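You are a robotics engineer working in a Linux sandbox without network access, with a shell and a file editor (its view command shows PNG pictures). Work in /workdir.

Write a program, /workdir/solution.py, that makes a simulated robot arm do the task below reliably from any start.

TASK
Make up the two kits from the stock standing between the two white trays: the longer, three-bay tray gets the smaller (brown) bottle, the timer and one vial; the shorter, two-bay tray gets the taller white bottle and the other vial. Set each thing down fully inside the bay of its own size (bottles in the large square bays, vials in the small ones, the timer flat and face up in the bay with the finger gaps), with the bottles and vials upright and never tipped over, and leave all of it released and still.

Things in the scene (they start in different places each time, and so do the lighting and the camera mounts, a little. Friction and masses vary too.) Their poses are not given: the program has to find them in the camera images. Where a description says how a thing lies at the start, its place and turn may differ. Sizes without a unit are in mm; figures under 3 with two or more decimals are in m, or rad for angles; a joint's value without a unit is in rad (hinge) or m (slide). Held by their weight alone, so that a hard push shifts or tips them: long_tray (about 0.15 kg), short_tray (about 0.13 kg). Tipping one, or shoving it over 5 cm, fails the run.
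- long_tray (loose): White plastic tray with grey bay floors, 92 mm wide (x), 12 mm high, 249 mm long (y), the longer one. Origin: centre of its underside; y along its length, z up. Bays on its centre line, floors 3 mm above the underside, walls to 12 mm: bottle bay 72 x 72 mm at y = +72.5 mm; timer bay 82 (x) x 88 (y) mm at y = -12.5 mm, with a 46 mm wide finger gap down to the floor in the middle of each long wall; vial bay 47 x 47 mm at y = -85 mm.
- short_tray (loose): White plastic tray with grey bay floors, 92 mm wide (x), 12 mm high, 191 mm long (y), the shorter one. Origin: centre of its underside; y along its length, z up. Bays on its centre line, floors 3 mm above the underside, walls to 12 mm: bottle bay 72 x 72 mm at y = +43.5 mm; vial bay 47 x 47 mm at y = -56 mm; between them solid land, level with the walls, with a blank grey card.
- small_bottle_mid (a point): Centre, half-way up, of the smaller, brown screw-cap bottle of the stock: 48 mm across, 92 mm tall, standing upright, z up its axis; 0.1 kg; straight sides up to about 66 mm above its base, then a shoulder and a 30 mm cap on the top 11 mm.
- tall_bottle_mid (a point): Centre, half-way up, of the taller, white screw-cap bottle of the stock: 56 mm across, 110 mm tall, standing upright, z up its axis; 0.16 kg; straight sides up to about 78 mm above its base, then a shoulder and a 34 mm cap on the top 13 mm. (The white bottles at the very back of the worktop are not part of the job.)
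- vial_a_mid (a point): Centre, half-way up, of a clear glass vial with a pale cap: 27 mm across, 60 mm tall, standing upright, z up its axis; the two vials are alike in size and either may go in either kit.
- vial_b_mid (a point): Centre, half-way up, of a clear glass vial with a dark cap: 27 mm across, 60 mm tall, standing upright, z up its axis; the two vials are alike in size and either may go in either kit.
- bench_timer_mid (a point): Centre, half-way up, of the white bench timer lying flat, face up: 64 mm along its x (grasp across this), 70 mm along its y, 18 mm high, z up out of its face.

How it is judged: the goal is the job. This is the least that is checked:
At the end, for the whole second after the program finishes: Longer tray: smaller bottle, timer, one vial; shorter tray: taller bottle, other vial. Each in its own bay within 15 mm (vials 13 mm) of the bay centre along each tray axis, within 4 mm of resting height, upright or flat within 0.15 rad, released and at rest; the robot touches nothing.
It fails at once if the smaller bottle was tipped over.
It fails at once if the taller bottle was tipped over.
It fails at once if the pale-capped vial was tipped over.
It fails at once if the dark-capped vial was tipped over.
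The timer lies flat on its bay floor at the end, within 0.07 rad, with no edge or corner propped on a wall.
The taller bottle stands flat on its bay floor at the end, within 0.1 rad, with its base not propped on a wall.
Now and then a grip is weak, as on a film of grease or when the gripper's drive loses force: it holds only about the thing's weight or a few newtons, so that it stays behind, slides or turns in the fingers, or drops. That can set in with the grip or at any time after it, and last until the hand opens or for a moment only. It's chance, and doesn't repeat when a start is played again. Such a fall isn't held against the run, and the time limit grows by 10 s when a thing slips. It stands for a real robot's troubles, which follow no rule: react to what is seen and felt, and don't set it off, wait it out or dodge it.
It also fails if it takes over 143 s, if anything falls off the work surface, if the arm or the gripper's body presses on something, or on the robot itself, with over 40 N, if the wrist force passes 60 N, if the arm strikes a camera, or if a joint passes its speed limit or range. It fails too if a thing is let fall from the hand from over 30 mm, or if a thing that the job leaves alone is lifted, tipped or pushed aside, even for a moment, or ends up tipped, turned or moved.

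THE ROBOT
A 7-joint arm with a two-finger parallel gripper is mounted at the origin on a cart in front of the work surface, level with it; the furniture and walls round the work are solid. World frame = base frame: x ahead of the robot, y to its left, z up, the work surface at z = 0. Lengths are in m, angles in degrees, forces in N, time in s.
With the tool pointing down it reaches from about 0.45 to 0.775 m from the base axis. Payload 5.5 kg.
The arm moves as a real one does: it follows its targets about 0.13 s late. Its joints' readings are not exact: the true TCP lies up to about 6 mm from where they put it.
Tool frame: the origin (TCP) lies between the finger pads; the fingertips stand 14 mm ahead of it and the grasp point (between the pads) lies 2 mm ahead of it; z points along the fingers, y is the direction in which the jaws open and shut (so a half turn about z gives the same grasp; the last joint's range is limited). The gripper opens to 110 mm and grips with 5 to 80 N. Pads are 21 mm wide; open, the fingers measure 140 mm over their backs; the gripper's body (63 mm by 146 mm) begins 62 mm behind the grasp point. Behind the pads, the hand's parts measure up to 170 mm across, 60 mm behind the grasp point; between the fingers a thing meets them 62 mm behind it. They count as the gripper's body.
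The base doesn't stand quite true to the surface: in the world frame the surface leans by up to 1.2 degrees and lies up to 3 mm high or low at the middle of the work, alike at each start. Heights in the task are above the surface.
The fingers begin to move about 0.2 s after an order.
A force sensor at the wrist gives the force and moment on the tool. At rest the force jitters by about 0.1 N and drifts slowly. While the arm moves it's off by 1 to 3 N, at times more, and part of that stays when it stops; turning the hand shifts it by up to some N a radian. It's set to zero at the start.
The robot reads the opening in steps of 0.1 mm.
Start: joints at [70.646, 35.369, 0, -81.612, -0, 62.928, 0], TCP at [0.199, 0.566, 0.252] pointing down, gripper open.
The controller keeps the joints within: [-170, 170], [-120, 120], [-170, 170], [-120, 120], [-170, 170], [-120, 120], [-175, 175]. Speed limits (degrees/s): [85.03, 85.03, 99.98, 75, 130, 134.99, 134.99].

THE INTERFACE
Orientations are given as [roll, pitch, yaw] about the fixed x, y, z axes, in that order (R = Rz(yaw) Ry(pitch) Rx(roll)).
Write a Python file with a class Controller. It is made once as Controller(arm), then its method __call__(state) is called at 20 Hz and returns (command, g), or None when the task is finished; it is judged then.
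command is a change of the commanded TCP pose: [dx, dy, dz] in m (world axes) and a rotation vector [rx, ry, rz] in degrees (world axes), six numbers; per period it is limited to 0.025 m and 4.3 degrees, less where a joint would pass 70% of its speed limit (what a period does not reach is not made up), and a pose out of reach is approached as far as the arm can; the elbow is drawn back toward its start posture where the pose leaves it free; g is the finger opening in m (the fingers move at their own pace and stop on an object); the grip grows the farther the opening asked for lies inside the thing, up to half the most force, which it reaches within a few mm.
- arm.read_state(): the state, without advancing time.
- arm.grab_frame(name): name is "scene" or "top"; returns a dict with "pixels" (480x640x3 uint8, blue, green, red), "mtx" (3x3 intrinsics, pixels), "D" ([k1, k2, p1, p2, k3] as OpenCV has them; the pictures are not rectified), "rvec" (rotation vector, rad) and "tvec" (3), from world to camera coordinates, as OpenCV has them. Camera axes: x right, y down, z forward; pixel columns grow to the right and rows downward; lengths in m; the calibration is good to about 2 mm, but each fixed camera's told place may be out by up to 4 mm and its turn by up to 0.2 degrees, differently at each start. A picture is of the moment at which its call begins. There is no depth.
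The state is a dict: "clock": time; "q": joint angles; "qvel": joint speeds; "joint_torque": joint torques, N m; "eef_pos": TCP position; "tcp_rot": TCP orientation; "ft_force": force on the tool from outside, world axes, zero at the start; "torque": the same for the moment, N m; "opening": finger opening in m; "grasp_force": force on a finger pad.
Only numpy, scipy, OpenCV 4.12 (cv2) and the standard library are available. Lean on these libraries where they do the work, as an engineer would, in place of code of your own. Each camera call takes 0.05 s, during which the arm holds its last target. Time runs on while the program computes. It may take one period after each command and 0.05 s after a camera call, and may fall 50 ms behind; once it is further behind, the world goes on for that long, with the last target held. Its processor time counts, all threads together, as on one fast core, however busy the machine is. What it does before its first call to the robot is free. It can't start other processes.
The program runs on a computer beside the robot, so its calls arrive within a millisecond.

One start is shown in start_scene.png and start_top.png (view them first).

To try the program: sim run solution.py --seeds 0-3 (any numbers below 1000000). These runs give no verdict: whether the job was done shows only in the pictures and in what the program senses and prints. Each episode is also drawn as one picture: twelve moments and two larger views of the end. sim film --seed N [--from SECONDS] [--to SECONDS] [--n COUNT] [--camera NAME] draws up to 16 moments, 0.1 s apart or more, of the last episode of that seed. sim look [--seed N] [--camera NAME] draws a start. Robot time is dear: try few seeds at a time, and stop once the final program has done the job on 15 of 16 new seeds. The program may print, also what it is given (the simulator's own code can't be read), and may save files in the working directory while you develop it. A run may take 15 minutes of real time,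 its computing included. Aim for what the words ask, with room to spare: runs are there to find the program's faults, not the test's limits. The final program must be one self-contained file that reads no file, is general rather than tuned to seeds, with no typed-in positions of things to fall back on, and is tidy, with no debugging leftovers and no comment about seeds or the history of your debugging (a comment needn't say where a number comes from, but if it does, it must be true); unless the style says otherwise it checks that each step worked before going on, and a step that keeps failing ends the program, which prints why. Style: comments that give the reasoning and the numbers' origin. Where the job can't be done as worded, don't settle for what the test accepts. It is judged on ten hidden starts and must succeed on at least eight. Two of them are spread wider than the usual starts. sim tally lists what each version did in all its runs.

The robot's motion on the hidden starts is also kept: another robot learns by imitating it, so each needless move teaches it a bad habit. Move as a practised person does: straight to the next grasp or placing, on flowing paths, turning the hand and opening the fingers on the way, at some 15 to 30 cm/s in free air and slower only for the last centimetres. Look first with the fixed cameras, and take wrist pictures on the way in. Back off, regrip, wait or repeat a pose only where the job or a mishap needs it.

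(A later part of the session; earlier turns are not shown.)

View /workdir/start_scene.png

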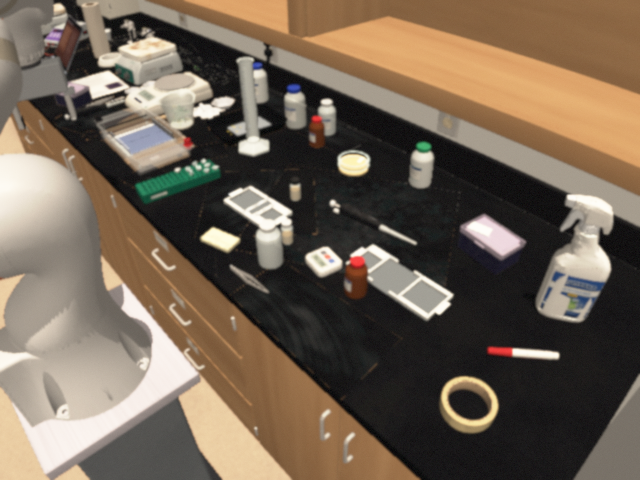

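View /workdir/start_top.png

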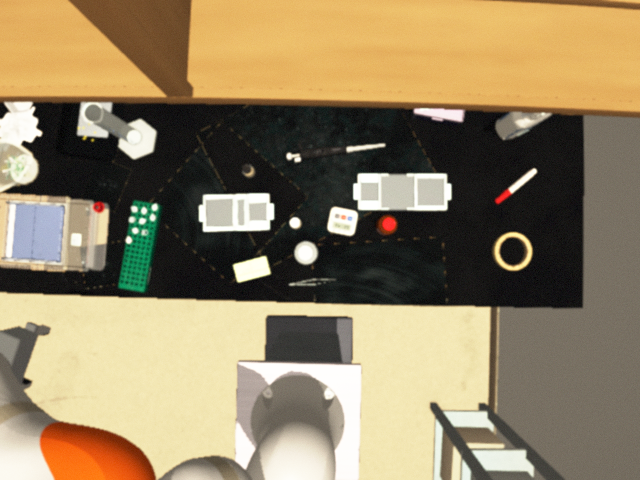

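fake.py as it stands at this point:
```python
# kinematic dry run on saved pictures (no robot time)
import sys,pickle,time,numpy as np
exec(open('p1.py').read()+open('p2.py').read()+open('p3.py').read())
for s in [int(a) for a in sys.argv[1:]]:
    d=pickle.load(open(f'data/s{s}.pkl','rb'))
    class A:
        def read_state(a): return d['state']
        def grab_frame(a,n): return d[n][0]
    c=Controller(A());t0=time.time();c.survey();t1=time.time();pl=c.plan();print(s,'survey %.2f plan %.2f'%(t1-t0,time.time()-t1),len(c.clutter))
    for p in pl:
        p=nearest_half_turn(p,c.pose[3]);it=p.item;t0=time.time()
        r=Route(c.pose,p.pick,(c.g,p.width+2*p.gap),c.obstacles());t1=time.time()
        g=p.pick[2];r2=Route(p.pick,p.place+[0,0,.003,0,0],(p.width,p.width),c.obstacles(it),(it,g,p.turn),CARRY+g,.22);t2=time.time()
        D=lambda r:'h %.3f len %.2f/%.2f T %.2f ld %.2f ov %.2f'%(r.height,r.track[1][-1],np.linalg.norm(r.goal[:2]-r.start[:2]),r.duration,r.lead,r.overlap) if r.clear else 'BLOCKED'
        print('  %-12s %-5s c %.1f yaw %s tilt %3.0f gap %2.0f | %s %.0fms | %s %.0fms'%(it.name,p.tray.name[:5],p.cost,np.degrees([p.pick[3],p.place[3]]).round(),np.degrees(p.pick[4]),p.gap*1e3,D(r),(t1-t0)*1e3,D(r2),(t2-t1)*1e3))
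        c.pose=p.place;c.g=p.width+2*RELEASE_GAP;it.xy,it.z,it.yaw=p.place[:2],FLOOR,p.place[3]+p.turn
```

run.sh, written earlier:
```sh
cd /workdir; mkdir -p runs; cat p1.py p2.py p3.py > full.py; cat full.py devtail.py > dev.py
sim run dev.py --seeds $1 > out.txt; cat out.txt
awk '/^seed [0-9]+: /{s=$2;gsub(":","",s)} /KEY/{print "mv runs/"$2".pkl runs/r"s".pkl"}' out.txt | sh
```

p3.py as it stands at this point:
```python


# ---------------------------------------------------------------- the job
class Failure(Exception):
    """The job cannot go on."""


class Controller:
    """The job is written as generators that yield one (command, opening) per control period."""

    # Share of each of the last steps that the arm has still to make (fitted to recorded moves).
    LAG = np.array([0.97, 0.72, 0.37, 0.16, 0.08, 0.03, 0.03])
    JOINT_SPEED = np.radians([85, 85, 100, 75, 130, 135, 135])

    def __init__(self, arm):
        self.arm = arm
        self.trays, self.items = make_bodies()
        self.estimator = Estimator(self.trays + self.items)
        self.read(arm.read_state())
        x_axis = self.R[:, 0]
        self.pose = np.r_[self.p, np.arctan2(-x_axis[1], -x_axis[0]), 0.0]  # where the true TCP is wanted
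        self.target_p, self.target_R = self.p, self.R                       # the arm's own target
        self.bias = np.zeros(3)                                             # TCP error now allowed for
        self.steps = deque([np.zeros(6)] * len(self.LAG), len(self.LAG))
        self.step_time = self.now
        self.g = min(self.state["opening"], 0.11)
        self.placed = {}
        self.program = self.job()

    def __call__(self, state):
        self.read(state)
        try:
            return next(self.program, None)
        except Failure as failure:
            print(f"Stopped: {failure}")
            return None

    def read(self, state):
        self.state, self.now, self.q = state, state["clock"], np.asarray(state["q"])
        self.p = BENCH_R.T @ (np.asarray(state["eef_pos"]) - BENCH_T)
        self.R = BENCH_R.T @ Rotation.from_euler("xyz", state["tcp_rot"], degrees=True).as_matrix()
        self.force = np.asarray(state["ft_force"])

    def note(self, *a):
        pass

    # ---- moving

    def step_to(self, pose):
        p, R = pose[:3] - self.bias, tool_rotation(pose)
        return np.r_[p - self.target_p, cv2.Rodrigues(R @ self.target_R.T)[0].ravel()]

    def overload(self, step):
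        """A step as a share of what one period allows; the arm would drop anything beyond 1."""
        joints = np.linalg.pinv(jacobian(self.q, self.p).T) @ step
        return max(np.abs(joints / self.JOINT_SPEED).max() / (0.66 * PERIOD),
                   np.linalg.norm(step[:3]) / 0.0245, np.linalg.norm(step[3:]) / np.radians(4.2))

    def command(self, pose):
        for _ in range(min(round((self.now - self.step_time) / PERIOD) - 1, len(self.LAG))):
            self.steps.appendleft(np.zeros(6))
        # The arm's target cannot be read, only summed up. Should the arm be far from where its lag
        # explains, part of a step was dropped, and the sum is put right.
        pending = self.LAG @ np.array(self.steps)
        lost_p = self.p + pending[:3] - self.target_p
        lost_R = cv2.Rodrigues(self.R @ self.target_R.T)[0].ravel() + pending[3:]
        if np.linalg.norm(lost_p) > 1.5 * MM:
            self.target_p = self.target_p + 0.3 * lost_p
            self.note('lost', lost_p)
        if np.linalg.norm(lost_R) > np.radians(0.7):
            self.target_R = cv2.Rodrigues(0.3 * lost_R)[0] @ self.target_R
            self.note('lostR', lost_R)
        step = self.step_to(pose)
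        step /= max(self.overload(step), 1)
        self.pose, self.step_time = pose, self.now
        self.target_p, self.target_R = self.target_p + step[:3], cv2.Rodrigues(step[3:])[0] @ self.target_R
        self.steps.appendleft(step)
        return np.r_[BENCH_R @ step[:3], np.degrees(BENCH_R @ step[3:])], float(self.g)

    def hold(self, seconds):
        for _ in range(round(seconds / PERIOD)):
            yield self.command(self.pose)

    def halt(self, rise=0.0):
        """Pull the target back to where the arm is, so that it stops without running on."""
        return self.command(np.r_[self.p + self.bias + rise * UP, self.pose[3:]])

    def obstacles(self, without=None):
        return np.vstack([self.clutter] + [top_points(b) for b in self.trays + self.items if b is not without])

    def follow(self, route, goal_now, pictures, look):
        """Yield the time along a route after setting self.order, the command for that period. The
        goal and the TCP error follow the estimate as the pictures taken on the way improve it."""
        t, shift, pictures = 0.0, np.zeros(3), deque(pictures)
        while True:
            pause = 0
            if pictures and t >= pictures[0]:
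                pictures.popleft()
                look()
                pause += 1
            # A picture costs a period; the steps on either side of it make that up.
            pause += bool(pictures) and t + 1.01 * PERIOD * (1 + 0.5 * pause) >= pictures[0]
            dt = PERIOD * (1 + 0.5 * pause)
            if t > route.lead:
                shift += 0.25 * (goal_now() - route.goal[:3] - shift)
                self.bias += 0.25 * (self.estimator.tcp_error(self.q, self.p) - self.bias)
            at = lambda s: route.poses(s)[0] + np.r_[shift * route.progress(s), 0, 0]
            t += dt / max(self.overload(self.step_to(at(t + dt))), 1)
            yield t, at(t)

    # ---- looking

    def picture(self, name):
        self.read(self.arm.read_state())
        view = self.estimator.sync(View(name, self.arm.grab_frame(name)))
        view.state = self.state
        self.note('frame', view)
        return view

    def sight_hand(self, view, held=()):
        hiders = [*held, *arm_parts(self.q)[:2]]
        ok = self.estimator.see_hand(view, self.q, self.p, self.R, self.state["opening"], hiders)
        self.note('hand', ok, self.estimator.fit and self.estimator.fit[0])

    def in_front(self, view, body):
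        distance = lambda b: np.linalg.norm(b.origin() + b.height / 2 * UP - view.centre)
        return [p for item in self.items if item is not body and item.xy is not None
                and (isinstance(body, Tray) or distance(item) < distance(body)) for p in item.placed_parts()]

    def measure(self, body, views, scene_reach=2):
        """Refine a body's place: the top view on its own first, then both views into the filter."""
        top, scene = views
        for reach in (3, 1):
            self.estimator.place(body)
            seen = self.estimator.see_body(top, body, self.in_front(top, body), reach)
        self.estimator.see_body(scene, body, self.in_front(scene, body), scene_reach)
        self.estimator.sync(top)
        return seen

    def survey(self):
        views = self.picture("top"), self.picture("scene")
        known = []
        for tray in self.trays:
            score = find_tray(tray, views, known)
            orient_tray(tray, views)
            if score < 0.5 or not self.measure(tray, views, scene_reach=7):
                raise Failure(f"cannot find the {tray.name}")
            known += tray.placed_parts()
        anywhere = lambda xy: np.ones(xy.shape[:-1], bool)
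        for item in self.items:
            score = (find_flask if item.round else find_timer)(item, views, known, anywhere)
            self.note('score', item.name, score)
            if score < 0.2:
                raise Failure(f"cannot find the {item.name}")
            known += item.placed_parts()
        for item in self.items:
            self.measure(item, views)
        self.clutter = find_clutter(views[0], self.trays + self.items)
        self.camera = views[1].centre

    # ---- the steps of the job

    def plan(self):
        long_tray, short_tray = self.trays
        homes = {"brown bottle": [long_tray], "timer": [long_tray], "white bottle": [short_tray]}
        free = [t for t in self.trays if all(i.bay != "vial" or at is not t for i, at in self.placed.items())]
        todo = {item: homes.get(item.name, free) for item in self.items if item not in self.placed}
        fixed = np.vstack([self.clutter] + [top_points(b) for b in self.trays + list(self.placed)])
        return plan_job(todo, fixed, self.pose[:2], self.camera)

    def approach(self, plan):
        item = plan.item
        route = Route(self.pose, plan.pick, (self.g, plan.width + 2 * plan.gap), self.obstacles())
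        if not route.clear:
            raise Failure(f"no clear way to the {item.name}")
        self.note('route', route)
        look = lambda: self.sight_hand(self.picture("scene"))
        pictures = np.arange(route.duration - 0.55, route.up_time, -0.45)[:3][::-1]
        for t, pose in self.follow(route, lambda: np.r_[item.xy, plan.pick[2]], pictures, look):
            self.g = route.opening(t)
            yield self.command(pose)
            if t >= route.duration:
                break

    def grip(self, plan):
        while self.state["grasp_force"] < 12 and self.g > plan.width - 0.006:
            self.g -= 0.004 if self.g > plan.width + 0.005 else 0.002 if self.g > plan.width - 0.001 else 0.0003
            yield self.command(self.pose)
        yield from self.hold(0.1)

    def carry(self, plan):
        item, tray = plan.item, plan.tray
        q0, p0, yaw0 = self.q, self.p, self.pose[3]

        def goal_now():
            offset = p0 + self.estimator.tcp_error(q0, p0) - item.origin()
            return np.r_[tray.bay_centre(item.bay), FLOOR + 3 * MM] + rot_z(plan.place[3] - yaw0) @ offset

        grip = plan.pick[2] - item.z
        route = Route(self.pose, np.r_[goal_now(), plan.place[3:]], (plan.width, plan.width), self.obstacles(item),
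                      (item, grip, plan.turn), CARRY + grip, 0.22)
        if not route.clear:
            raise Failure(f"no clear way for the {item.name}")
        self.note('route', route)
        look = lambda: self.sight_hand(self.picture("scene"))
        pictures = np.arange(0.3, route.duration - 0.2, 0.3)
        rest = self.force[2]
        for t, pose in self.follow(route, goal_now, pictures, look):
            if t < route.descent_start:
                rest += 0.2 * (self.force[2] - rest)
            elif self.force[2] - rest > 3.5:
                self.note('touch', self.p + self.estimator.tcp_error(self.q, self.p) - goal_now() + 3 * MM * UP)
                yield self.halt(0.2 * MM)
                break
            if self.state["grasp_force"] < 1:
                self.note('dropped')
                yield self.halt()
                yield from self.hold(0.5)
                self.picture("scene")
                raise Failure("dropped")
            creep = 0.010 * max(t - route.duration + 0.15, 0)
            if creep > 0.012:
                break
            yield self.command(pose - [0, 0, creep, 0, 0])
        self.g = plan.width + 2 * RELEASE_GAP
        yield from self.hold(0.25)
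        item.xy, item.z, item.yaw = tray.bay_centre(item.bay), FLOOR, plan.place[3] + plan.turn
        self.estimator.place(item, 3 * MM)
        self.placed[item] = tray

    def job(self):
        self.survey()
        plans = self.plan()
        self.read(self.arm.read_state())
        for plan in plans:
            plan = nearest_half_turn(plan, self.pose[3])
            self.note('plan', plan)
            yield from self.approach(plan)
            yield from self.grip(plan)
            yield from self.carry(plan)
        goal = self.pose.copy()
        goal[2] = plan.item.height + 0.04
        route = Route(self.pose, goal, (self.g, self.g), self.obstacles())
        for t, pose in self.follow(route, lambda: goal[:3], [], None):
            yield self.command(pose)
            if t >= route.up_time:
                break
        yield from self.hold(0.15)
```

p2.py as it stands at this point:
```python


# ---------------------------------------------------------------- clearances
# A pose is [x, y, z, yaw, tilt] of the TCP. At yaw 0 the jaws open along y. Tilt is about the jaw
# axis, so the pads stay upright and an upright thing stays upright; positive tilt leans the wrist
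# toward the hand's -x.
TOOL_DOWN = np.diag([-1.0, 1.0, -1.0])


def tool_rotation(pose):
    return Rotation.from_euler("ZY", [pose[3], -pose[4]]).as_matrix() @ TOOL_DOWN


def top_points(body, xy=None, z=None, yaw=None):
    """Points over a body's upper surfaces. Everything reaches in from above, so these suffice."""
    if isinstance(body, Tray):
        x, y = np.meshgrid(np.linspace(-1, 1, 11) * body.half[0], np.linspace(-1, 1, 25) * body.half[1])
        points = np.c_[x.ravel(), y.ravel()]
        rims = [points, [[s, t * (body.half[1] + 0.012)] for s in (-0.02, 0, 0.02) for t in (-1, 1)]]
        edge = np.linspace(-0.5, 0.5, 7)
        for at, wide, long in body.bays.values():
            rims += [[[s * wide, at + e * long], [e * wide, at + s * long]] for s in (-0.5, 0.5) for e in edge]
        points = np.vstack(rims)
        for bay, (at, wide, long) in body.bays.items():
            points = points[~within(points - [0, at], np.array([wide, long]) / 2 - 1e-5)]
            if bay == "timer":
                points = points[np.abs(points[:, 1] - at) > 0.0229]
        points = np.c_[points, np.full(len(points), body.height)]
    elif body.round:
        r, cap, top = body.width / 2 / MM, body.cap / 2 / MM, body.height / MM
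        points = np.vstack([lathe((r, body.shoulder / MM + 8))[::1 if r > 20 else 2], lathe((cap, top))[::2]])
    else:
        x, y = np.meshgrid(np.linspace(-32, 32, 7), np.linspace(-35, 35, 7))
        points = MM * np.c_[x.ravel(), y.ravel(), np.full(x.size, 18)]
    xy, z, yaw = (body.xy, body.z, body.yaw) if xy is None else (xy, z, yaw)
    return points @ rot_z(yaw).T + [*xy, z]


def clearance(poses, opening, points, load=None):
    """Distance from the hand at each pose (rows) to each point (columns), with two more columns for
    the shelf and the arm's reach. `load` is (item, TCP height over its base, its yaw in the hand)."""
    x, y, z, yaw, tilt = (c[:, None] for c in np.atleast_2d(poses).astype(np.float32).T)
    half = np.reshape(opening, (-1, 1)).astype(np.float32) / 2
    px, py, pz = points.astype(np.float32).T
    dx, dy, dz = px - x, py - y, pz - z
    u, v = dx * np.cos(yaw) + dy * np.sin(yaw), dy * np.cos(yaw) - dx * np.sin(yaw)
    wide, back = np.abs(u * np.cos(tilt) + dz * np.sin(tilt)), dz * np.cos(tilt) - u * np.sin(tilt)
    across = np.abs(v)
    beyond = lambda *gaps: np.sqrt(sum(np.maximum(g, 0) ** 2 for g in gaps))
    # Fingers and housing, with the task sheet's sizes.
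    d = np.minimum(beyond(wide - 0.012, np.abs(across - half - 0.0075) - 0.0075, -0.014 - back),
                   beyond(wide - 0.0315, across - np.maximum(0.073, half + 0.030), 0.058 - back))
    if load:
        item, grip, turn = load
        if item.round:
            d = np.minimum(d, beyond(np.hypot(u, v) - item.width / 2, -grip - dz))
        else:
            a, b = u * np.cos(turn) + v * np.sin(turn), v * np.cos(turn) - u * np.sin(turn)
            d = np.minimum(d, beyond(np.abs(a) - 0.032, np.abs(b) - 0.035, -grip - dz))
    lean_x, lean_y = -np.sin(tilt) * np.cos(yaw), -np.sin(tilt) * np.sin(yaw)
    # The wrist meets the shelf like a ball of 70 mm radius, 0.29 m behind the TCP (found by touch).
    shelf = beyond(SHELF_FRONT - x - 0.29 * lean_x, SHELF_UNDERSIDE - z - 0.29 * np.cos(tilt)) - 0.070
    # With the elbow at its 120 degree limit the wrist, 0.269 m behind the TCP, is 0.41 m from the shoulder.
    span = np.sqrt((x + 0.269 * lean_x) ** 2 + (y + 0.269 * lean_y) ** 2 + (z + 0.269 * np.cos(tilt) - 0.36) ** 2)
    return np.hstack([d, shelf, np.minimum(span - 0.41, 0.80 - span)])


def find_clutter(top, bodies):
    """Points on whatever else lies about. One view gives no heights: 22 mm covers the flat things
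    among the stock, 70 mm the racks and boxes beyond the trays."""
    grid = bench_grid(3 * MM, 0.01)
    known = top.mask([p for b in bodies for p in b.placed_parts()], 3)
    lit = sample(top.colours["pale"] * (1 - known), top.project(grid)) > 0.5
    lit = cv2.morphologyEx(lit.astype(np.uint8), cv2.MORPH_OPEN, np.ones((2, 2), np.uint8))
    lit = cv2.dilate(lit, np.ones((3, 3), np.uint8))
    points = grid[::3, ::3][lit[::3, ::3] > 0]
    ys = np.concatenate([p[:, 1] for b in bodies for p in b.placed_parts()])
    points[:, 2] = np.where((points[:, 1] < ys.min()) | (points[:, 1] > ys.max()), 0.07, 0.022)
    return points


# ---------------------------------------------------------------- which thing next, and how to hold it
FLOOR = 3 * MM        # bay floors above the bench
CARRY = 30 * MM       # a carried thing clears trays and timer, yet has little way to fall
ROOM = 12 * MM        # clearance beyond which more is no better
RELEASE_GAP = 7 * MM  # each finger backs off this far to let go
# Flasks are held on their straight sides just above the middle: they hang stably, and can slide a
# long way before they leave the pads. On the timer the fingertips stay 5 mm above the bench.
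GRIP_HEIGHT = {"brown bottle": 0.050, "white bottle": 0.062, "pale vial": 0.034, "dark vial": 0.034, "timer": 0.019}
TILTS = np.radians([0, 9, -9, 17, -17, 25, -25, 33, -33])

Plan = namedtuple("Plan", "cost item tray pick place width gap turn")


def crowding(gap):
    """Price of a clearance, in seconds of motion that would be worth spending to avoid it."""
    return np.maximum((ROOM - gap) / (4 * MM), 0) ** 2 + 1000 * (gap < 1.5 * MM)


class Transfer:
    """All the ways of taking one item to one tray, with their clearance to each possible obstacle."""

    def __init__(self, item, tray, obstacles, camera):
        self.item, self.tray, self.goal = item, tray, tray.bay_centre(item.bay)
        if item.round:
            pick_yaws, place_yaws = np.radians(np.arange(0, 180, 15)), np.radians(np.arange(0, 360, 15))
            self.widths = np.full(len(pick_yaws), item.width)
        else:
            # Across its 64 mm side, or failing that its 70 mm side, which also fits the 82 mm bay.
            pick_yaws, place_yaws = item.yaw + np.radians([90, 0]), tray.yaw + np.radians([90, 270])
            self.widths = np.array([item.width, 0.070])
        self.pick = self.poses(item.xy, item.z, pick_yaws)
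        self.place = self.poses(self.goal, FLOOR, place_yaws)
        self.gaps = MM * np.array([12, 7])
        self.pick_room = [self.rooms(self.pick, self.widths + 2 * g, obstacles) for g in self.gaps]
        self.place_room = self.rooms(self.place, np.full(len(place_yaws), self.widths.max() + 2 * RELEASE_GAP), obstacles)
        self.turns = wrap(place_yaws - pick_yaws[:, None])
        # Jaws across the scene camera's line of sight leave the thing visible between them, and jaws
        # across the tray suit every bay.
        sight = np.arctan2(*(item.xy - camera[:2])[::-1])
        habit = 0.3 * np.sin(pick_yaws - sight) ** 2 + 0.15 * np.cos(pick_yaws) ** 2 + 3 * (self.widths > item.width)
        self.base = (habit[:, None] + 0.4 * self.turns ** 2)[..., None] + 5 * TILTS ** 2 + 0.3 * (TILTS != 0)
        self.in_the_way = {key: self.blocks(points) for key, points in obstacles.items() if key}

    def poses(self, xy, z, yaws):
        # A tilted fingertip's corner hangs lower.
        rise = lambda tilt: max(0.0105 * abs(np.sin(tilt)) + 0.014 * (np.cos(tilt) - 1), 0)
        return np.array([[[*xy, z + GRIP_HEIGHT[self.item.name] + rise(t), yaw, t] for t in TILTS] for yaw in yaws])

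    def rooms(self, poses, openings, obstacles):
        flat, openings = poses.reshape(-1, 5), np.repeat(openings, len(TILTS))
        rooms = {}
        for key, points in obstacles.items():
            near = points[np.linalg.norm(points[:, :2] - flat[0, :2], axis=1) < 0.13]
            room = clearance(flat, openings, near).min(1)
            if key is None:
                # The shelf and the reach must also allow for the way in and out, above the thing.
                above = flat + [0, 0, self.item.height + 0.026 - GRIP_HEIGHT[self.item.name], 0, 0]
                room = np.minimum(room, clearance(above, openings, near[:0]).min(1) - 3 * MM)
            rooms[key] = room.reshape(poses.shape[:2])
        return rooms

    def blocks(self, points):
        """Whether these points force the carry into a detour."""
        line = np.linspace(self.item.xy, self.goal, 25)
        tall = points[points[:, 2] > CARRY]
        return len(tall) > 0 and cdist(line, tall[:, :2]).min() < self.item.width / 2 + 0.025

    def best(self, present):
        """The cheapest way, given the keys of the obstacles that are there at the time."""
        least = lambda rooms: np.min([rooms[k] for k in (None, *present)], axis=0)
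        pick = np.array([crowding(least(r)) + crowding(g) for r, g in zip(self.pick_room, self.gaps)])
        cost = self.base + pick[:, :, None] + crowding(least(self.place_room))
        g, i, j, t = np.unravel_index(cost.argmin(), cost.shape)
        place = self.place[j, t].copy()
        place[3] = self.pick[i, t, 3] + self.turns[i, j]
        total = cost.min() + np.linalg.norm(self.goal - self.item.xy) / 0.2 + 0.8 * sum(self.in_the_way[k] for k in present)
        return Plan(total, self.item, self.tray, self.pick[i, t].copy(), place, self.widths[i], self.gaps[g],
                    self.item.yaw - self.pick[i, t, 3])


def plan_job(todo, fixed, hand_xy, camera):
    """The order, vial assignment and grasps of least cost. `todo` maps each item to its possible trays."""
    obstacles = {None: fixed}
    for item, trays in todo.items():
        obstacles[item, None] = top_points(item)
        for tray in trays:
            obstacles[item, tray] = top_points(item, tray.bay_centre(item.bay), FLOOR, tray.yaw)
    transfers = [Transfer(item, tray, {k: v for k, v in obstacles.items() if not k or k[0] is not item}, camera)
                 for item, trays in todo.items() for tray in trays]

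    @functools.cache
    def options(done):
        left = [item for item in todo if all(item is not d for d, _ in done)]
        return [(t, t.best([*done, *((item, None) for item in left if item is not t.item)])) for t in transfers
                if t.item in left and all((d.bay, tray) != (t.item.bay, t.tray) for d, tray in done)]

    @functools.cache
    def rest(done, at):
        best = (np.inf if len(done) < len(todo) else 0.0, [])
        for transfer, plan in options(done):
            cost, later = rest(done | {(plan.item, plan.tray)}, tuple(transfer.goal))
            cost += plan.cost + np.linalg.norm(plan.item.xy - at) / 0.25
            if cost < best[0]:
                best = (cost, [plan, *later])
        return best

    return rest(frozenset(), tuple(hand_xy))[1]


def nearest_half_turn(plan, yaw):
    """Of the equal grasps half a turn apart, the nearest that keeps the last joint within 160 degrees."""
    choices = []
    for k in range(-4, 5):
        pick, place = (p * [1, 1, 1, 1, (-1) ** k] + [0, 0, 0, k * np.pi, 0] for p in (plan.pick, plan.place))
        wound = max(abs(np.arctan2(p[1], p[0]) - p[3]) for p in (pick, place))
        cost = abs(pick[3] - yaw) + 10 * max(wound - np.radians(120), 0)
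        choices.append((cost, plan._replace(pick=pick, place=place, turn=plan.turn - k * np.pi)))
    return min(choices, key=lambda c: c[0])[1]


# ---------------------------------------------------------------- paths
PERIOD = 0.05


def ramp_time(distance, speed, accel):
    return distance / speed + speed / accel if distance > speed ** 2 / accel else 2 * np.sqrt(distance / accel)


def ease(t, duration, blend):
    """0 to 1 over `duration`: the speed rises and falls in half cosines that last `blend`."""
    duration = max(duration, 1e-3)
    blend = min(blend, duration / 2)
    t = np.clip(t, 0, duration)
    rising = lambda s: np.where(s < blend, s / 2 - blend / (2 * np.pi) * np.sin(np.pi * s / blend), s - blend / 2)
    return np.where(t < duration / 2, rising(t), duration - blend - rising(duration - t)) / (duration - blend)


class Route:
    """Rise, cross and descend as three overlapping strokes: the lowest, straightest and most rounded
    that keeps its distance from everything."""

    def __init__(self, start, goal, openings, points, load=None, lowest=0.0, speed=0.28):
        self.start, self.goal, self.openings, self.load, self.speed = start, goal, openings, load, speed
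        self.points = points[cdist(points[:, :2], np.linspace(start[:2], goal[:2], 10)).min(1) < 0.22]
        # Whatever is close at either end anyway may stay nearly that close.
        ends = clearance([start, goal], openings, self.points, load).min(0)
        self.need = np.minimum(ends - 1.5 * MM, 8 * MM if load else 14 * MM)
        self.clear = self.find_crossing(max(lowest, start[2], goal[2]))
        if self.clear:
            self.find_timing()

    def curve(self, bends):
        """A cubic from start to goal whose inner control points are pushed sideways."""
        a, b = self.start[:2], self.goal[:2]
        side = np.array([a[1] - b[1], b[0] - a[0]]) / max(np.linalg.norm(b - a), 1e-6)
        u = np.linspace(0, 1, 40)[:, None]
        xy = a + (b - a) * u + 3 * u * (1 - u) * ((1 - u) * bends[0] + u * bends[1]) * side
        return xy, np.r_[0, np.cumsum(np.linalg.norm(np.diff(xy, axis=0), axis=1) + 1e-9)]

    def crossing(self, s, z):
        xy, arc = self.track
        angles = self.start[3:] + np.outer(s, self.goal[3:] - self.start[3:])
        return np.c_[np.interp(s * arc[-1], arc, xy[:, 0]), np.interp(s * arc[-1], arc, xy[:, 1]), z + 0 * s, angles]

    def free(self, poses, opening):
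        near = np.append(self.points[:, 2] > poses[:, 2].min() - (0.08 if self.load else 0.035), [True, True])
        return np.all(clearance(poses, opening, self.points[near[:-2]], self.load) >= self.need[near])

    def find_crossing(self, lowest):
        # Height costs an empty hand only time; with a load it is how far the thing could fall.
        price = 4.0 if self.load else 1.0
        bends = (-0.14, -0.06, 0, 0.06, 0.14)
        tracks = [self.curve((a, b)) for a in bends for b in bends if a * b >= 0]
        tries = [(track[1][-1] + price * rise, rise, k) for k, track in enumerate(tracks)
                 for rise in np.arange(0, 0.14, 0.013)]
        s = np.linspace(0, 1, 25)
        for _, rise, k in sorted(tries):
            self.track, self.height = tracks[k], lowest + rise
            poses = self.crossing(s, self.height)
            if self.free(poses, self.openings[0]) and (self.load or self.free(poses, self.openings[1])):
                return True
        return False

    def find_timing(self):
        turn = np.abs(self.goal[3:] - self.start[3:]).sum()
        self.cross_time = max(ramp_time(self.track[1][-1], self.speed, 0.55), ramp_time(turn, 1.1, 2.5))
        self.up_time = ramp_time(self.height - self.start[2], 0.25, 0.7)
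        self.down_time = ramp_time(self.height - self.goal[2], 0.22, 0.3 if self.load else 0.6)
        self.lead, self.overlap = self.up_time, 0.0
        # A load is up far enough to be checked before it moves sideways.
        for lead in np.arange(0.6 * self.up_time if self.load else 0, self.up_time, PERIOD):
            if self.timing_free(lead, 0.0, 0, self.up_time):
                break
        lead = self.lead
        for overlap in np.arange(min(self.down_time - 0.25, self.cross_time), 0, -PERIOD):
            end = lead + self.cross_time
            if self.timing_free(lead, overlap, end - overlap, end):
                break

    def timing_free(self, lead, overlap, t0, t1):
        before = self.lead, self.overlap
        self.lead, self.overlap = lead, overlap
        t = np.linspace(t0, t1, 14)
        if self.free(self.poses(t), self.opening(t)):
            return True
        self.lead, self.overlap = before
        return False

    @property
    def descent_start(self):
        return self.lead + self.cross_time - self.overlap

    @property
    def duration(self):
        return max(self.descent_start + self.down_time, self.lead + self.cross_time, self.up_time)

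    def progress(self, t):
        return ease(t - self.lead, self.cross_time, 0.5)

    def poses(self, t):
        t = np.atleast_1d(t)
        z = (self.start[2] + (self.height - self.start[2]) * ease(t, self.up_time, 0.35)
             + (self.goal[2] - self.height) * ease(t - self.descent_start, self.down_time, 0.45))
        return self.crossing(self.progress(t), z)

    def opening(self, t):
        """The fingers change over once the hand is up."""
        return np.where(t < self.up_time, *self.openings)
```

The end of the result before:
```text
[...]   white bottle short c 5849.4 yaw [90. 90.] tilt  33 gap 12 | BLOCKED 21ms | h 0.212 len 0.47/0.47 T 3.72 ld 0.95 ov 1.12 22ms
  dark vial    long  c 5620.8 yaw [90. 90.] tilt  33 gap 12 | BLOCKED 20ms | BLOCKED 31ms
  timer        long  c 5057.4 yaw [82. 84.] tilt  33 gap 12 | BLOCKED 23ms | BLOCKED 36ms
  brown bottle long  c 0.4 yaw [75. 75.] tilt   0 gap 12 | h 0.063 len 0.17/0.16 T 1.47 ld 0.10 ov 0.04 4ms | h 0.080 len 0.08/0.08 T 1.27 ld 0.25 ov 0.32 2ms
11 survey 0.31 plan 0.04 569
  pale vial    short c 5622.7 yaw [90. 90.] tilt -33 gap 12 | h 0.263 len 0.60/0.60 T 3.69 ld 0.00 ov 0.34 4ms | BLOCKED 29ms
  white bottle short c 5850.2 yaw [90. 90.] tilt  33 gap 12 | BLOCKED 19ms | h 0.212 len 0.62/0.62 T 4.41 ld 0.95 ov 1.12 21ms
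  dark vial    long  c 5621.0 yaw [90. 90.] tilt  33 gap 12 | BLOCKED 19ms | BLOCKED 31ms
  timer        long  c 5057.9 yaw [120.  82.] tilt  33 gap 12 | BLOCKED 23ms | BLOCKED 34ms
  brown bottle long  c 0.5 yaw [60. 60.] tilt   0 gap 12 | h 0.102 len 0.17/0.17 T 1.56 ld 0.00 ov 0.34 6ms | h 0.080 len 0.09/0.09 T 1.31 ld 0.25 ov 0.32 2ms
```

```bash
cd /workdir; python3 - <<'E'
s=open('p3.py').read()
s=s.replace("""            known += item.placed_parts()
""","""            self.estimator.place(item)
            known += item.placed_parts()
""")
open('p3.py','w').write(s)
E
python3 fake.py 0 1 2 3 5 6 7 8 9 10 11
```

```text
0 survey 0.34 plan 0.04 491
  dark vial    short c 2.2 yaw [30. 30.] tilt   0 gap 12 | h 0.263 len 0.60/0.60 T 2.95 ld 0.00 ov 1.11 2ms | h 0.064 len 0.39/0.39 T 2.66 ld 0.25 ov 0.32 2ms
  timer        long  c 2.6 yaw [101.  97.] tilt   0 gap 12 | h 0.102 len 0.29/0.29 T 2.02 ld 0.20 ov 0.49 11ms | h 0.049 len 0.35/0.32 T 2.50 ld 0.25 ov 0.32 4ms
  white bottle short c 1.7 yaw [60. 60.] tilt   0 gap 12 | h 0.114 len 0.21/0.20 T 1.61 ld 0.10 ov 0.34 6ms | h 0.092 len 0.34/0.34 T 2.42 ld 0.25 ov 0.32 2ms
  brown bottle long  c 2.3 yaw [45. 45.] tilt   0 gap 12 | h 0.143 len 0.15/0.15 T 1.56 ld 0.25 ov 0.54 8ms | h 0.080 len 0.44/0.44 T 2.91 ld 0.25 ov 0.32 2ms
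  pale vial    long  c 2.0 yaw [60. 75.] tilt   9 gap 12 | h 0.131 len 0.18/0.18 T 1.70 ld 0.30 ov 0.55 9ms | h 0.065 len 0.28/0.28 T 2.17 ld 0.25 ov 0.32 2ms
1 survey 0.30 plan 0.04 441
  white bottle short c 0.7 yaw [75. 75.] tilt   0 gap 12 | h 0.263 len 0.47/0.47 T 2.44 ld 0.00 ov 1.03 2ms | h 0.092 len 0.14/0.14 T 1.51 ld 0.25 ov 0.32 2ms
  brown bottle long  c 1.4 yaw [60. 60.] tilt   0 gap 12 | h 0.117 len 0.40/0.40 T 2.34 ld 0.15 ov 0.42 8ms | h 0.080 len 0.28/0.28 T 2.17 ld 0.25 ov 0.32 2ms
  pale vial    short c 1.9 yaw [60. 60.] tilt   0 gap 12 | h 0.131 len 0.26/0.26 T 1.95 ld 0.25 ov 0.56 10ms | h 0.064 len 0.36/0.36 T 2.52 ld 0.25 ov 0.32 2ms
  timer        long  c 1.6 yaw [60. 98.] tilt   0 gap 12 | h 0.089 len 0.22/0.22 T 1.71 ld 0.15 ov 0.43 7ms | h 0.049 len 0.29/0.29 T 2.20 ld 0.25 ov 0.32 2ms
  dark vial    long  c 0.9 yaw [60. 75.] tilt   0 gap 12 | h 0.086 len 0.19/0.19 T 1.54 ld 0.10 ov 0.34 7ms | h 0.064 len 0.16/0.16 T 1.62 ld 0.25 ov 0.32 2ms
2 survey 0.30 plan 0.04 475
  dark vial    long  c 1.4 yaw [0. 0.] tilt   0 gap 12 | h 0.263 len 0.54/0.54 T 2.70 ld 0.00 ov 1.16 2ms | h 0.064 len 0.20/0.20 T 1.83 ld 0.25 ov 0.32 2ms
  timer        long  c 1.2 yaw [79. 83.] tilt   0 gap 12 | h 0.102 len 0.30/0.30 T 2.19 ld 0.25 ov 0.49 11ms | h 0.049 len 0.24/0.24 T 1.97 ld 0.25 ov 0.32 2ms
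  white bottle short c 0.8 yaw [60. 60.] tilt   0 gap 12 | h 0.127 len 0.40/0.40 T 2.29 ld 0.10 ov 0.41 10ms | h 0.092 len 0.15/0.15 T 1.60 ld 0.25 ov 0.32 2ms
  pale vial    short c 1.5 yaw [30. 45.] tilt   0 gap 12 | h 0.143 len 0.27/0.27 T 1.94 ld 0.20 ov 0.61 10ms | h 0.064 len 0.26/0.26 T 2.07 ld 0.25 ov 0.32 2ms
  brown bottle long  c 2.0 yaw [60. 60.] tilt   0 gap 12 | h 0.128 len 0.18/0.17 T 1.65 ld 0.25 ov 0.47 10ms | h 0.080 len 0.41/0.38 T 2.76 ld 0.25 ov 0.32 5ms
3 survey 0.30 plan 0.04 436
  white bottle short c 2.3 yaw [60. 60.] tilt   0 gap 12 | h 0.263 len 0.80/0.79 T 3.62 ld 0.00 ov 1.03 3ms | h 0.092 len 0.45/0.45 T 2.96 ld 0.25 ov 0.32 2ms
  brown bottle long  c 2.7 yaw [60. 60.] tilt   0 gap 12 | h 0.117 len 0.28/0.28 T 1.94 ld 0.20 ov 0.42 7ms | h 0.080 len 0.39/0.37 T 2.65 ld 0.25 ov 0.32 4ms
  pale vial    short c 1.5 yaw [60. 60.] tilt   0 gap 12 | h 0.131 len 0.27/0.27 T 1.91 ld 0.20 ov 0.56 11ms | h 0.064 len 0.28/0.28 T 2.16 ld 0.25 ov 0.32 2ms
  timer        long  c 1.9 yaw [56. 91.] tilt   0 gap 12 | h 0.089 len 0.18/0.16 T 1.59 ld 0.20 ov 0.43 7ms | h 0.049 len 0.35/0.35 T 2.48 ld 0.25 ov 0.32 2ms
  dark vial    long  c 1.2 yaw [60. 75.] tilt   0 gap 12 | h 0.060 len 0.21/0.20 T 1.62 ld 0.10 ov 0.17 5ms | h 0.064 len 0.19/0.19 T 1.78 ld 0.25 ov 0.32 2ms
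5 survey 0.30 plan 0.04 416
  pale vial    short c 2.4 yaw [75. 75.] tilt  -9 gap 12 | h 0.263 len 0.59/0.59 T 2.85 ld 0.00 ov 1.15 2ms | h 0.065 len 0.37/0.37 T 2.58 ld 0.25 ov 0.32 2ms
  brown bottle long  c 2.3 yaw [60. 60.] tilt   0 gap 12 | h 0.128 len 0.25/0.25 T 1.66 ld 0.00 ov 0.47 10ms | h 0.080 len 0.33/0.29 T 2.38 ld 0.25 ov 0.32 4ms
  white bottle short c 1.9 yaw [60. 60.] tilt   0 gap 12 | h 0.127 len 0.09/0.09 T 1.28 ld 0.20 ov 0.41 5ms | h 0.092 len 0.36/0.36 T 2.55 ld 0.25 ov 0.32 2ms
  timer        long  c 2.2 yaw [76. 83.] tilt   0 gap 12 | h 0.117 len 0.27/0.27 T 1.86 ld 0.15 ov 0.56 6ms | h 0.127 len 0.26/0.26 T 2.67 ld 0.47 ov 0.57 24ms
  dark vial    long  c 1.9 yaw [30. 45.] tilt  17 gap 12 | h 0.101 len 0.10/0.10 T 1.84 ld 0.05 ov 0.41 6ms | h 0.066 len 0.15/0.15 T 1.59 ld 0.25 ov 0.32 2ms
6 survey 0.29 plan 0.04 406
  pale vial    long  c 2.6 yaw [60. 60.] tilt   0 gap 12 | h 0.263 len 0.79/0.79 T 3.59 ld 0.00 ov 1.16 2ms | h 0.064 len 0.49/0.49 T 3.11 ld 0.25 ov 0.32 2ms
  white bottle short c 1.8 yaw [60. 60.] tilt   0 gap 12 | h 0.140 len 0.25/0.25 T 1.91 ld 0.25 ov 0.47 10ms | h 0.092 len 0.35/0.35 T 2.48 ld 0.25 ov 0.32 2ms
  timer        long  c 1.8 yaw [73. 88.] tilt   0 gap 12 | h 0.117 len 0.18/0.18 T 1.57 ld 0.15 ov 0.56 5ms | h 0.049 len 0.34/0.34 T 2.43 ld 0.25 ov 0.32 2ms
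  dark vial    short c 2.9 yaw [45. 45.] tilt   9 gap 12 | h 0.100 len 0.45/0.45 T 2.48 ld 0.10 ov 0.41 12ms | h 0.078 len 0.30/0.29 T 2.31 ld 0.30 ov 0.45 6ms
  brown bottle long  c 2.4 yaw [45. 45.] tilt   0 gap 12 | h 0.128 len 0.14/0.14 T 1.46 ld 0.20 ov 0.47 8ms | h 0.080 len 0.47/0.47 T 3.03 ld 0.25 ov 0.32 2ms
7 survey 0.30 plan 0.04 441
  dark vial    short c 0.8 yaw [60. 60.] tilt   0 gap 12 | h 0.263 len 0.66/0.66 T 3.18 ld 0.00 ov 1.11 2ms | h 0.064 len 0.15/0.15 T 1.57 ld 0.25 ov 0.32 2ms
  timer        long  c 5.1 yaw [76. 94.] tilt   0 gap  7 | h 0.089 len 0.21/0.20 T 1.77 ld 0.25 ov 0.43 8ms | h 0.049 len 0.32/0.31 T 2.35 ld 0.25 ov 0.32 3ms
  brown bottle long  c 1.2 yaw [60. 60.] tilt   0 gap 12 | h 0.050 len 0.17/0.14 T 1.22 ld 0.10 ov 0.00 4ms | h 0.080 len 0.22/0.22 T 1.90 ld 0.25 ov 0.32 2ms
  pale vial    long  c 0.8 yaw [60. 75.] tilt   0 gap 12 | h 0.131 len 0.20/0.20 T 1.57 ld 0.10 ov 0.56 10ms | h 0.064 len 0.12/0.12 T 1.45 ld 0.25 ov 0.32 2ms
  white bottle short c 3.7 yaw [45. 45.] tilt   9 gap 12 | h 0.141 len 0.18/0.18 T 1.66 ld 0.25 ov 0.47 9ms | h 0.093 len 0.49/0.47 T 3.14 ld 0.25 ov 0.32 4ms
8 survey 0.30 plan 0.04 476
  brown bottle long  c 1.9 yaw [75. 75.] tilt   0 gap 12 | h 0.263 len 0.81/0.80 T 3.66 ld 0.00 ov 1.09 3ms | h 0.093 len 0.36/0.36 T 2.61 ld 0.30 ov 0.45 7ms
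  white bottle short c 2.3 yaw [60. 60.] tilt   0 gap 12 | h 0.140 len 0.10/0.10 T 1.41 ld 0.30 ov 0.47 7ms | h 0.092 len 0.46/0.46 T 2.97 ld 0.25 ov 0.32 2ms
  pale vial    short c 1.8 yaw [45. 45.] tilt   9 gap 12 | h 0.143 len 0.21/0.21 T 1.70 ld 0.20 ov 0.61 10ms | h 0.065 len 0.25/0.24 T 2.05 ld 0.25 ov 0.32 3ms
  timer        long  c 2.9 yaw [72. 97.] tilt   0 gap 12 | h 0.142 len 0.32/0.32 T 2.15 ld 0.25 ov 0.68 17ms | h 0.088 len 0.46/0.40 T 3.12 ld 0.38 ov 0.67 22ms
  dark vial    long  c 1.4 yaw [75. 75.] tilt   0 gap 12 | h 0.099 len 0.22/0.22 T 1.69 ld 0.10 ov 0.36 9ms | h 0.064 len 0.26/0.26 T 2.06 ld 0.25 ov 0.32 2ms
9 survey 0.31 plan 0.04 451
  dark vial    short c 0.7 yaw [45. 45.] tilt   0 gap 12 | h 0.263 len 0.64/0.64 T 3.05 ld 0.00 ov 1.16 2ms | h 0.064 len 0.12/0.12 T 1.44 ld 0.25 ov 0.32 2ms
  timer        long  c 2.4 yaw [-65. -86.] tilt   0 gap 12 | h 0.102 len 0.15/0.15 T 2.63 ld 0.20 ov 0.49 8ms | h 0.049 len 0.41/0.41 T 2.78 ld 0.25 ov 0.32 2ms
  pale vial    long  c 0.8 yaw [-105. -105.] tilt   0 gap 12 | h 0.112 len 0.21/0.20 T 1.61 ld 0.10 ov 0.47 12ms | h 0.064 len 0.13/0.13 T 1.50 ld 0.25 ov 0.32 2ms
  white bottle short c 3.0 yaw [60. 60.] tilt   0 gap 12 | h 0.140 len 0.12/0.12 T 3.46 ld 0.15 ov 0.47 7ms | h 0.092 len 0.49/0.42 T 3.11 ld 0.25 ov 0.32 8ms
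  brown bottle long  c 3.9 yaw [60. 60.] tilt   0 gap 12 | h 0.143 len 0.11/0.11 T 1.38 ld 0.25 ov 0.54 7ms | h 0.093 len 0.62/0.61 T 3.75 ld 0.30 ov 0.45 9ms
10 survey 0.31 plan 0.04 464
  dark vial    long  c 1.5 yaw [60. 60.] tilt   0 gap 12 | h 0.263 len 0.64/0.64 T 3.03 ld 0.00 ov 1.16 2ms | h 0.064 len 0.29/0.29 T 2.20 ld 0.25 ov 0.32 2ms
  timer        long  c 5.1 yaw [-6. 84.] tilt   0 gap 12 | h 0.089 len 0.24/0.23 T 1.88 ld 0.15 ov 0.43 9ms | h 0.049 len 0.16/0.16 T 2.36 ld 0.25 ov 0.32 2ms
  brown bottle long  c 0.4 yaw [75. 75.] tilt   0 gap 12 | h 0.050 len 0.17/0.16 T 1.22 ld 0.10 ov 0.00 3ms | h 0.080 len 0.08/0.08 T 1.27 ld 0.25 ov 0.32 2ms
  white bottle short c 1.2 yaw [60. 60.] tilt   0 gap 12 | h 0.127 len 0.28/0.28 T 2.02 ld 0.25 ov 0.41 9ms | h 0.092 len 0.22/0.22 T 1.92 ld 0.25 ov 0.32 2ms
  pale vial    short c 1.3 yaw [60. 60.] tilt   0 gap 12 | h 0.143 len 0.20/0.20 T 1.72 ld 0.25 ov 0.61 9ms | h 0.064 len 0.23/0.23 T 1.95 ld 0.25 ov 0.32 2ms
11 survey 0.31 plan 0.04 412
  pale vial    long  c 1.5 yaw [30. 30.] tilt   0 gap 12 | h 0.263 len 0.66/0.66 T 3.17 ld 0.00 ov 1.11 2ms | h 0.064 len 0.26/0.26 T 2.08 ld 0.25 ov 0.32 2ms
  timer        long  c 1.6 yaw [118.  82.] tilt  -9 gap 12 | BLOCKED 23ms | h 0.050 len 0.12/0.12 T 1.52 ld 0.25 ov 0.32 2ms
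  brown bottle long  c 0.5 yaw [60. 60.] tilt   0 gap 12 | h 0.102 len 0.17/0.17 T 1.53 ld 0.15 ov 0.34 7ms | h 0.080 len 0.09/0.09 T 1.31 ld 0.25 ov 0.32 2ms
  white bottle short c 0.6 yaw [60. 60.] tilt   0 gap 12 | h 0.127 len 0.40/0.40 T 2.44 ld 0.25 ov 0.41 10ms | h 0.092 len 0.11/0.11 T 1.42 ld 0.25 ov 0.32 2ms
  dark vial    short c 1.1 yaw [60. 60.] tilt   0 gap 12 | h 0.143 len 0.14/0.14 T 1.57 ld 0.25 ov 0.56 8ms | h 0.064 len 0.19/0.19 T 1.78 ld 0.25 ov 0.32 2ms
```

```bash
cd /workdir; python3 - <<'E'
s=open('p2.py').read()
s=s.replace("""            pick_yaws, place_yaws = item.yaw + np.radians([90, 0]), tray.yaw + np.radians([90, 270])
""","""            pick_yaws, place_yaws = item.yaw + np.radians([90, 0]), tray.yaw + np.radians([90, 270, 0, 180])
""")
s=s.replace("""        self.gaps = MM""","""        if not item.round:
            # Fingers that are not in the finger gaps stop on the walls, and the timer falls the last
            # 4 mm. Their small clearance makes this a last resort, for a tray far under the shelf.
            self.place[2:, :, 2] += 7 * MM
        self.gaps = MM""")
s=s.replace("""                above = flat + [0, 0, self.item.height + 0.026 - GRIP_HEIGHT[self.item.name], 0, 0]
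                room = np.minimum(room, clearance(above, openings, near[:0]).min(1) - 3 * MM)
""","""                for z in (0.09, 0.15):
                    above = flat * [1, 1, 0, 1, 1] + [0, 0, z, 0, 0]
                    room = np.minimum(room, clearance(above, openings, near[:0]).min(1) - 3 * MM)
""")
s=s.replace("< self.item.width / 2 + 0.025","< self.item.width / 2 + 0.03")
s=s.replace("""        total = cost.min() + np.linalg.norm(self.goal - self.item.xy) / 0.2 + 0.8 * sum(self.in_the_way[k] for k in present)
""","""        detours = sum(self.in_the_way[key] * (1.2 if key[1] is None else 3.0) for key in present)
        total = cost.min() + np.linalg.norm(self.goal - self.item.xy) / 0.2 + detours
""")
s=s.replace("10 * max(wound - np.radians(120), 0)","100 * max(wound - np.radians(155), 0)").replace("within 160 degrees","within 155 degrees")
s=s.replace("""        self.need = np.minimum(ends""","""        raised = np.array([start, goal]) * [1, 1, 0, 1, 1] + [0, 0, 0.09, 0, 0]
        ends[-2:] = np.minimum(ends[-2:], clearance(raised, openings, self.points[:0]).min(0))
        self.need = np.minimum(ends""")
s=s.replace("bends = (-0.14, -0.06, 0, 0.06, 0.14)","bends = (-0.22, -0.12, -0.05, 0, 0.05, 0.12, 0.22)")
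open('p2.py','w').write(s)
s=open('p3.py').read()
s=s.replace("return np.r_[tray.bay_centre(item.bay), FLOOR + 3 * MM] +","return np.r_[tray.bay_centre(item.bay), max(plan.place[2] - grip, FLOOR + 3 * MM)] +")
open('p3.py','w').write(s)
E
python3 fake.py 0 1 2 3 5 6 7 8 9 10 11 | awk '/BLOCK/ || $0~/timer/ || /survey/'; bash run.sh 0
```

```text
0 survey 0.34 plan 0.04 491
  timer        long  c 3.0 yaw [101.  97.] tilt   0 gap 12 | h 0.102 len 0.29/0.29 T 2.02 ld 0.20 ov 0.49 12ms | h 0.049 len 0.35/0.32 T 2.50 ld 0.25 ov 0.32 7ms
1 survey 0.34 plan 0.04 441
  timer        long  c 2.8 yaw [60. 98.] tilt   0 gap 12 | h 0.263 len 0.64/0.64 T 3.04 ld 0.00 ov 1.23 2ms | h 0.088 len 0.36/0.29 T 2.67 ld 0.38 ov 0.67 32ms
2 survey 0.31 plan 0.04 475
  timer        long  c 2.4 yaw [79. 83.] tilt   0 gap 12 | h 0.263 len 0.64/0.64 T 3.03 ld 0.00 ov 1.23 2ms | h 0.049 len 0.28/0.24 T 2.16 ld 0.25 ov 0.32 6ms
3 survey 0.32 plan 0.04 436
  timer        long  c 1.9 yaw [56. 91.] tilt   0 gap 12 | h 0.089 len 0.17/0.16 T 1.57 ld 0.20 ov 0.43 9ms | h 0.049 len 0.35/0.35 T 2.48 ld 0.25 ov 0.32 3ms
5 survey 0.31 plan 0.04 416
  timer        long  c 2.6 yaw [76. 83.] tilt   0 gap 12 | h 0.129 len 0.36/0.36 T 2.05 ld 0.00 ov 0.62 20ms | h 0.062 len 0.29/0.26 T 2.28 ld 0.30 ov 0.45 10ms
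6 survey 0.30 plan 0.04 406
  timer        long  c 3.0 yaw [73. 88.] tilt   0 gap 12 | h 0.263 len 0.74/0.74 T 3.39 ld 0.00 ov 1.23 2ms | h 0.062 len 0.35/0.34 T 2.53 ld 0.30 ov 0.45 10ms
7 survey 0.31 plan 0.04 441
  timer        long  c 5.5 yaw [76. 94.] tilt   0 gap  7 | h 0.263 len 0.68/0.68 T 3.19 ld 0.00 ov 1.23 2ms | h 0.049 len 0.32/0.31 T 2.34 ld 0.25 ov 0.32 3ms
8 survey 0.31 plan 0.04 476
  timer        long  c 2.1 yaw [72. 97.] tilt   0 gap 12 | h 0.116 len 0.34/0.32 T 2.14 ld 0.15 ov 0.56 21ms | h 0.049 len 0.40/0.40 T 2.72 ld 0.25 ov 0.32 3ms
9 survey 0.31 plan 0.04 451
  timer        long  c 2.4 yaw [115.  94.] tilt   0 gap 12 | h 0.102 len 0.15/0.15 T 1.77 ld 0.20 ov 0.49 9ms | h 0.049 len 0.41/0.41 T 2.78 ld 0.25 ov 0.32 3ms
10 survey 0.30 plan 0.04 464
  timer        long  c 5.1 yaw [-6. 84.] tilt   0 gap 12 | h 0.263 len 0.61/0.61 T 2.94 ld 0.00 ov 1.23 3ms | h 0.049 len 0.16/0.16 T 2.36 ld 0.25 ov 0.32 3ms
11 survey 0.30 plan 0.04 412
  timer        long  c 1.8 yaw [118.  82.] tilt -17 gap 12 | h 0.263 len 0.60/0.60 T 2.90 ld 0.00 ov 1.21 2ms | h 0.051 len 0.12/0.12 T 1.52 ld 0.25 ov 0.32 3ms
seed 0: stopped at 18.17 s: the force at the wrist passed 60 N (18.17 s, 0.51 s of it while the program computed)
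  peaks (forces smoothed over 0.04 s; joint_speed as a share of its limit): {'wrist_N': 63.1, 'joint_speed': 0.5}
  printed:
    KEY 7e4d340a
    0.61 plan dark vial -> short tray cost 2.2 pick [459.6  20.6] place [ 389.  -361.7] yaw [30. 30.] tilt 0 gap 12
    2.26 lost [-1.9  5.1  0.3]
    2.31 lost [-2.1  5.4  0.3]
    2.41 lost [ 1.  -1.1 -0.1]
    2.46 lost [ 1.1 -1.6 -0.2]
    2.51 lost [ 1.1 -1.6 -0.1]
    2.71 lost [-1.5  3.1  4.2]
    2.76 lost [-1.5  3.8  4.3]
    2.86 lost [ 1.2 -1.6 -1.1]
    2.91 lost [ 1.2 -1.9 -1.4]
    2.96 lost [ 1.  -1.9 -1.4]
    3.01 lost [ 0.6 -1.3 -0.8]
    3.06 lost [ 0.5 -1.4 -0.9]
    3.16 lost [-0.5 -0.2  3.9]
    3.21 lost [-0.4  0.1  4.2]
    3.31 lost [ 0.2 -1.  -1.7]
    3.36 lost [ 0.1 -1.  -2. ]
    3.41 lost [-0.1 -0.7 -1.9]
    3.51 lost [-0.2 -0.6 -1.6]
    4.71 lost [ 0.3  0.1 -1.8]
    5.01 lost [ 0.8  3.7 -0.8]
    5.06 lost [ 0.9  4.1 -0.5]
    5.21 lost [-0.1 -2.1 -0.3]
    5.31 lost [ 0.7  2.4 -0.2]
    5.36 lost [ 0.7  3.  -0.2]
    5.46 lost [-0.3 -2.3 -0.1]
    5.51 lost [-0.3 -2.3 -0.1]
    5.61 lost [ 0.4  2.2 -0. ]
    5.66 lost [ 0.5  2.8 -0. ]
    5.76 lost [-0.4 -2.3 -0. ]
    5.81 lost [-0.4 -2.3 -0. ]
    5.91 lost [0.4 2.2 0. ]
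    5.96 lost [ 0.5  2.8 -0. ]
    6.06 lost [-0.4 -2.4 -0. ]
    6.11 lost [-0.4 -2.4 -0. ]
    6.21 lost [0.4 2.1 0. ]
    6.26 lost [ 0.5  2.8 -0. ]
    6.36 lost [-0.4 -2.4 -0. ]
    6.41 lost [-0.4 -2.4 -0. ]
    6.66 lost [-0.6 -1.9  0.1]
    6.71 lost [-0.5 -1.7  0.1]
    6.81 lost [-0.5 -1.4  1.4]
    6.86 lost [-0.4 -1.2  1.4]
    7.16 touch [-0.2 -0.7  0.2]
    7.46 plan timer -> long tray cost 3.0 pick [494.7 -92.1] place [465.5 226. ] yaw [101.  97.] tilt 0 gap 12
    8.21 lost [-1.6 -4.9 -0.9]
    8.21 lostR [ 5.65571068e-05 -2.21356292e-04 -1.93462597e-02]
    8.26 lost [-1.8 -5.  -0.7]
    8.26 lostR [-2.34473436e-04  1.04550777e-05 -1.99265371e-02]
    8.41 lost [ 0.8  1.5 -0.5]
    8.46 lost [ 0.8  1.5 -0.3]
    8.66 lost [-1.  -2.8 -0.2]
    8.71 lost [-1.3 -3.6 -0.1]
    8.71 lostR [-2.97852028e-05  1.38536021e-04 -1.45912623e-02]
    8.81 lost [ 0.7  1.7 -0.1]
    8.86 lost [ 0.8  1.9 -0.1]
    8.86 lostR [3.76361048e-05 2.11006257e-04 1.26410741e-02]
    8.91 lost [ 0.8  1.8 -0. ]
    9.01 lost [ 0.7  1.5 -0. ]
    9.16 lost [-0.3 -0.5  3.9]
    9.21 lost [-0.2 -1.   4.1]
    9.31 lost [ 0.5  1.  -1. ]
    9.36 lost [ 0.3  1.1 -1.3]
    9.41 lost [ 0.1  1.  -1.4]
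    9.66 lostR [0.00010813 0.00035219 0.01229334]
    9.96 lost [-0.   0.8 -1.3]
    10.71 lost [ 0.6  0.2 -1.4]
    11.01 lost [ 2.9 -2.4 -0.6]
    11.06 lost [ 3.2 -2.8 -0.3]
    11.16 lost [-0.8  1.3 -0.3]
    11.21 lost [-1.   1.4 -0.2]
    11.31 lost [ 0.6 -2.8 -0.1]
    11.36 lost [ 0.8 -3.3 -0.1]
    11.46 lost [-1.   1.8 -0. ]
    11.51 lost [-1.   1.9 -0. ]
    11.61 lost [-1.2 -2.8  0. ]
    11.66 lost [-1.1 -3.3 -0. ]
    11.76 lost [-0.3  2.  -0. ]
    11.81 lost [-0.2  2.1 -0. ]
    11.91 lost [-1.5 -2.2  0. ]
    11.96 lost [-1.6 -2.8 -0. ]
    12.06 lost [ 0.4  2.2 -0. ]
    12.11 lost [ 0.5  2.3 -0. ]
    12.21 lost [-0.9 -1.4  0.1]
    12.26 lost [-1.2 -2.1 -0.1]
    12.36 lost [0.6 2.3 0. ]
    12.41 lost [0.6 2.4 0.1]
    12.51 lost [0.3 1.8 1.6]
    12.56 lost [0.3 1.6 1.6]
    12.76 lost [ 0.2  1.2 -0.9]
    13.01 touch [0.2 0.9 0.1]
    13.31 plan white bottle -> short tray cost 1.7 pick [531.1  36.8] place [ 379.3 -262.7] yaw [60. 60.] tilt 0 gap 12
    13.91 lost [ 0.7  1.2 -0.7]
    14.46 lost [0.7 2.9 0.4]
    14.46 lostR [-0.00048624 -0.00015667  0.01697637]
    14.51 lost [0.7 3.  0.7]
    14.51 lostR [-7.73855568e-05 -4.09543982e-04  1.44341442e-02]
    14.96 lost [-0.6 -1.2 -0.8]
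    16.36 lost [ 1.7  2.9 -0.7]
    16.41 lost [ 1.9  3.4 -0.4]
    16.51 lost [-0.5 -1.6 -0.3]
    16.56 lost [-0.6 -1.8 -0.2]
    16.66 lost [ 1.4  2.2 -0.1]
    16.71 lost [ 1.6  2.8 -0.1]
    16.81 lost [-0.9 -2.1 -0.1]
    16.86 lost [-1.  -2.1 -0. ]
    16.96 lost [ 1.  2. -0.]
    17.01 lost [ 1.3  2.6 -0. ]
    17.11 lost [-1.1 -2.2 -0. ]
    17.16 lost [-1.1 -2.2 -0. ]
    17.26 lost [1. 2. 0.]
    17.31 lost [1.3 2.6 0. ]
    17.41 lost [-1.1 -2.2  0. ]
    17.46 lost [-1.1 -2.2 -0. ]
    17.61 lost [0.6 1.5 0. ]
    17.71 lost [-1.  -1.7 -0. ]
    17.76 lost [-1.  -1.7  0. ]
    17.86 lost [-1.  -1.4  1.6]
    17.91 lost [-0.8 -1.3  1.6]
    18.11 touch [-0.6 -0.8  3.2]
seed 0 drawn, picture: /workdir/pics/film_16_0.png
1 run
mv: cannot stat 'runs/7e4d340a.pkl': No such file or directory
```

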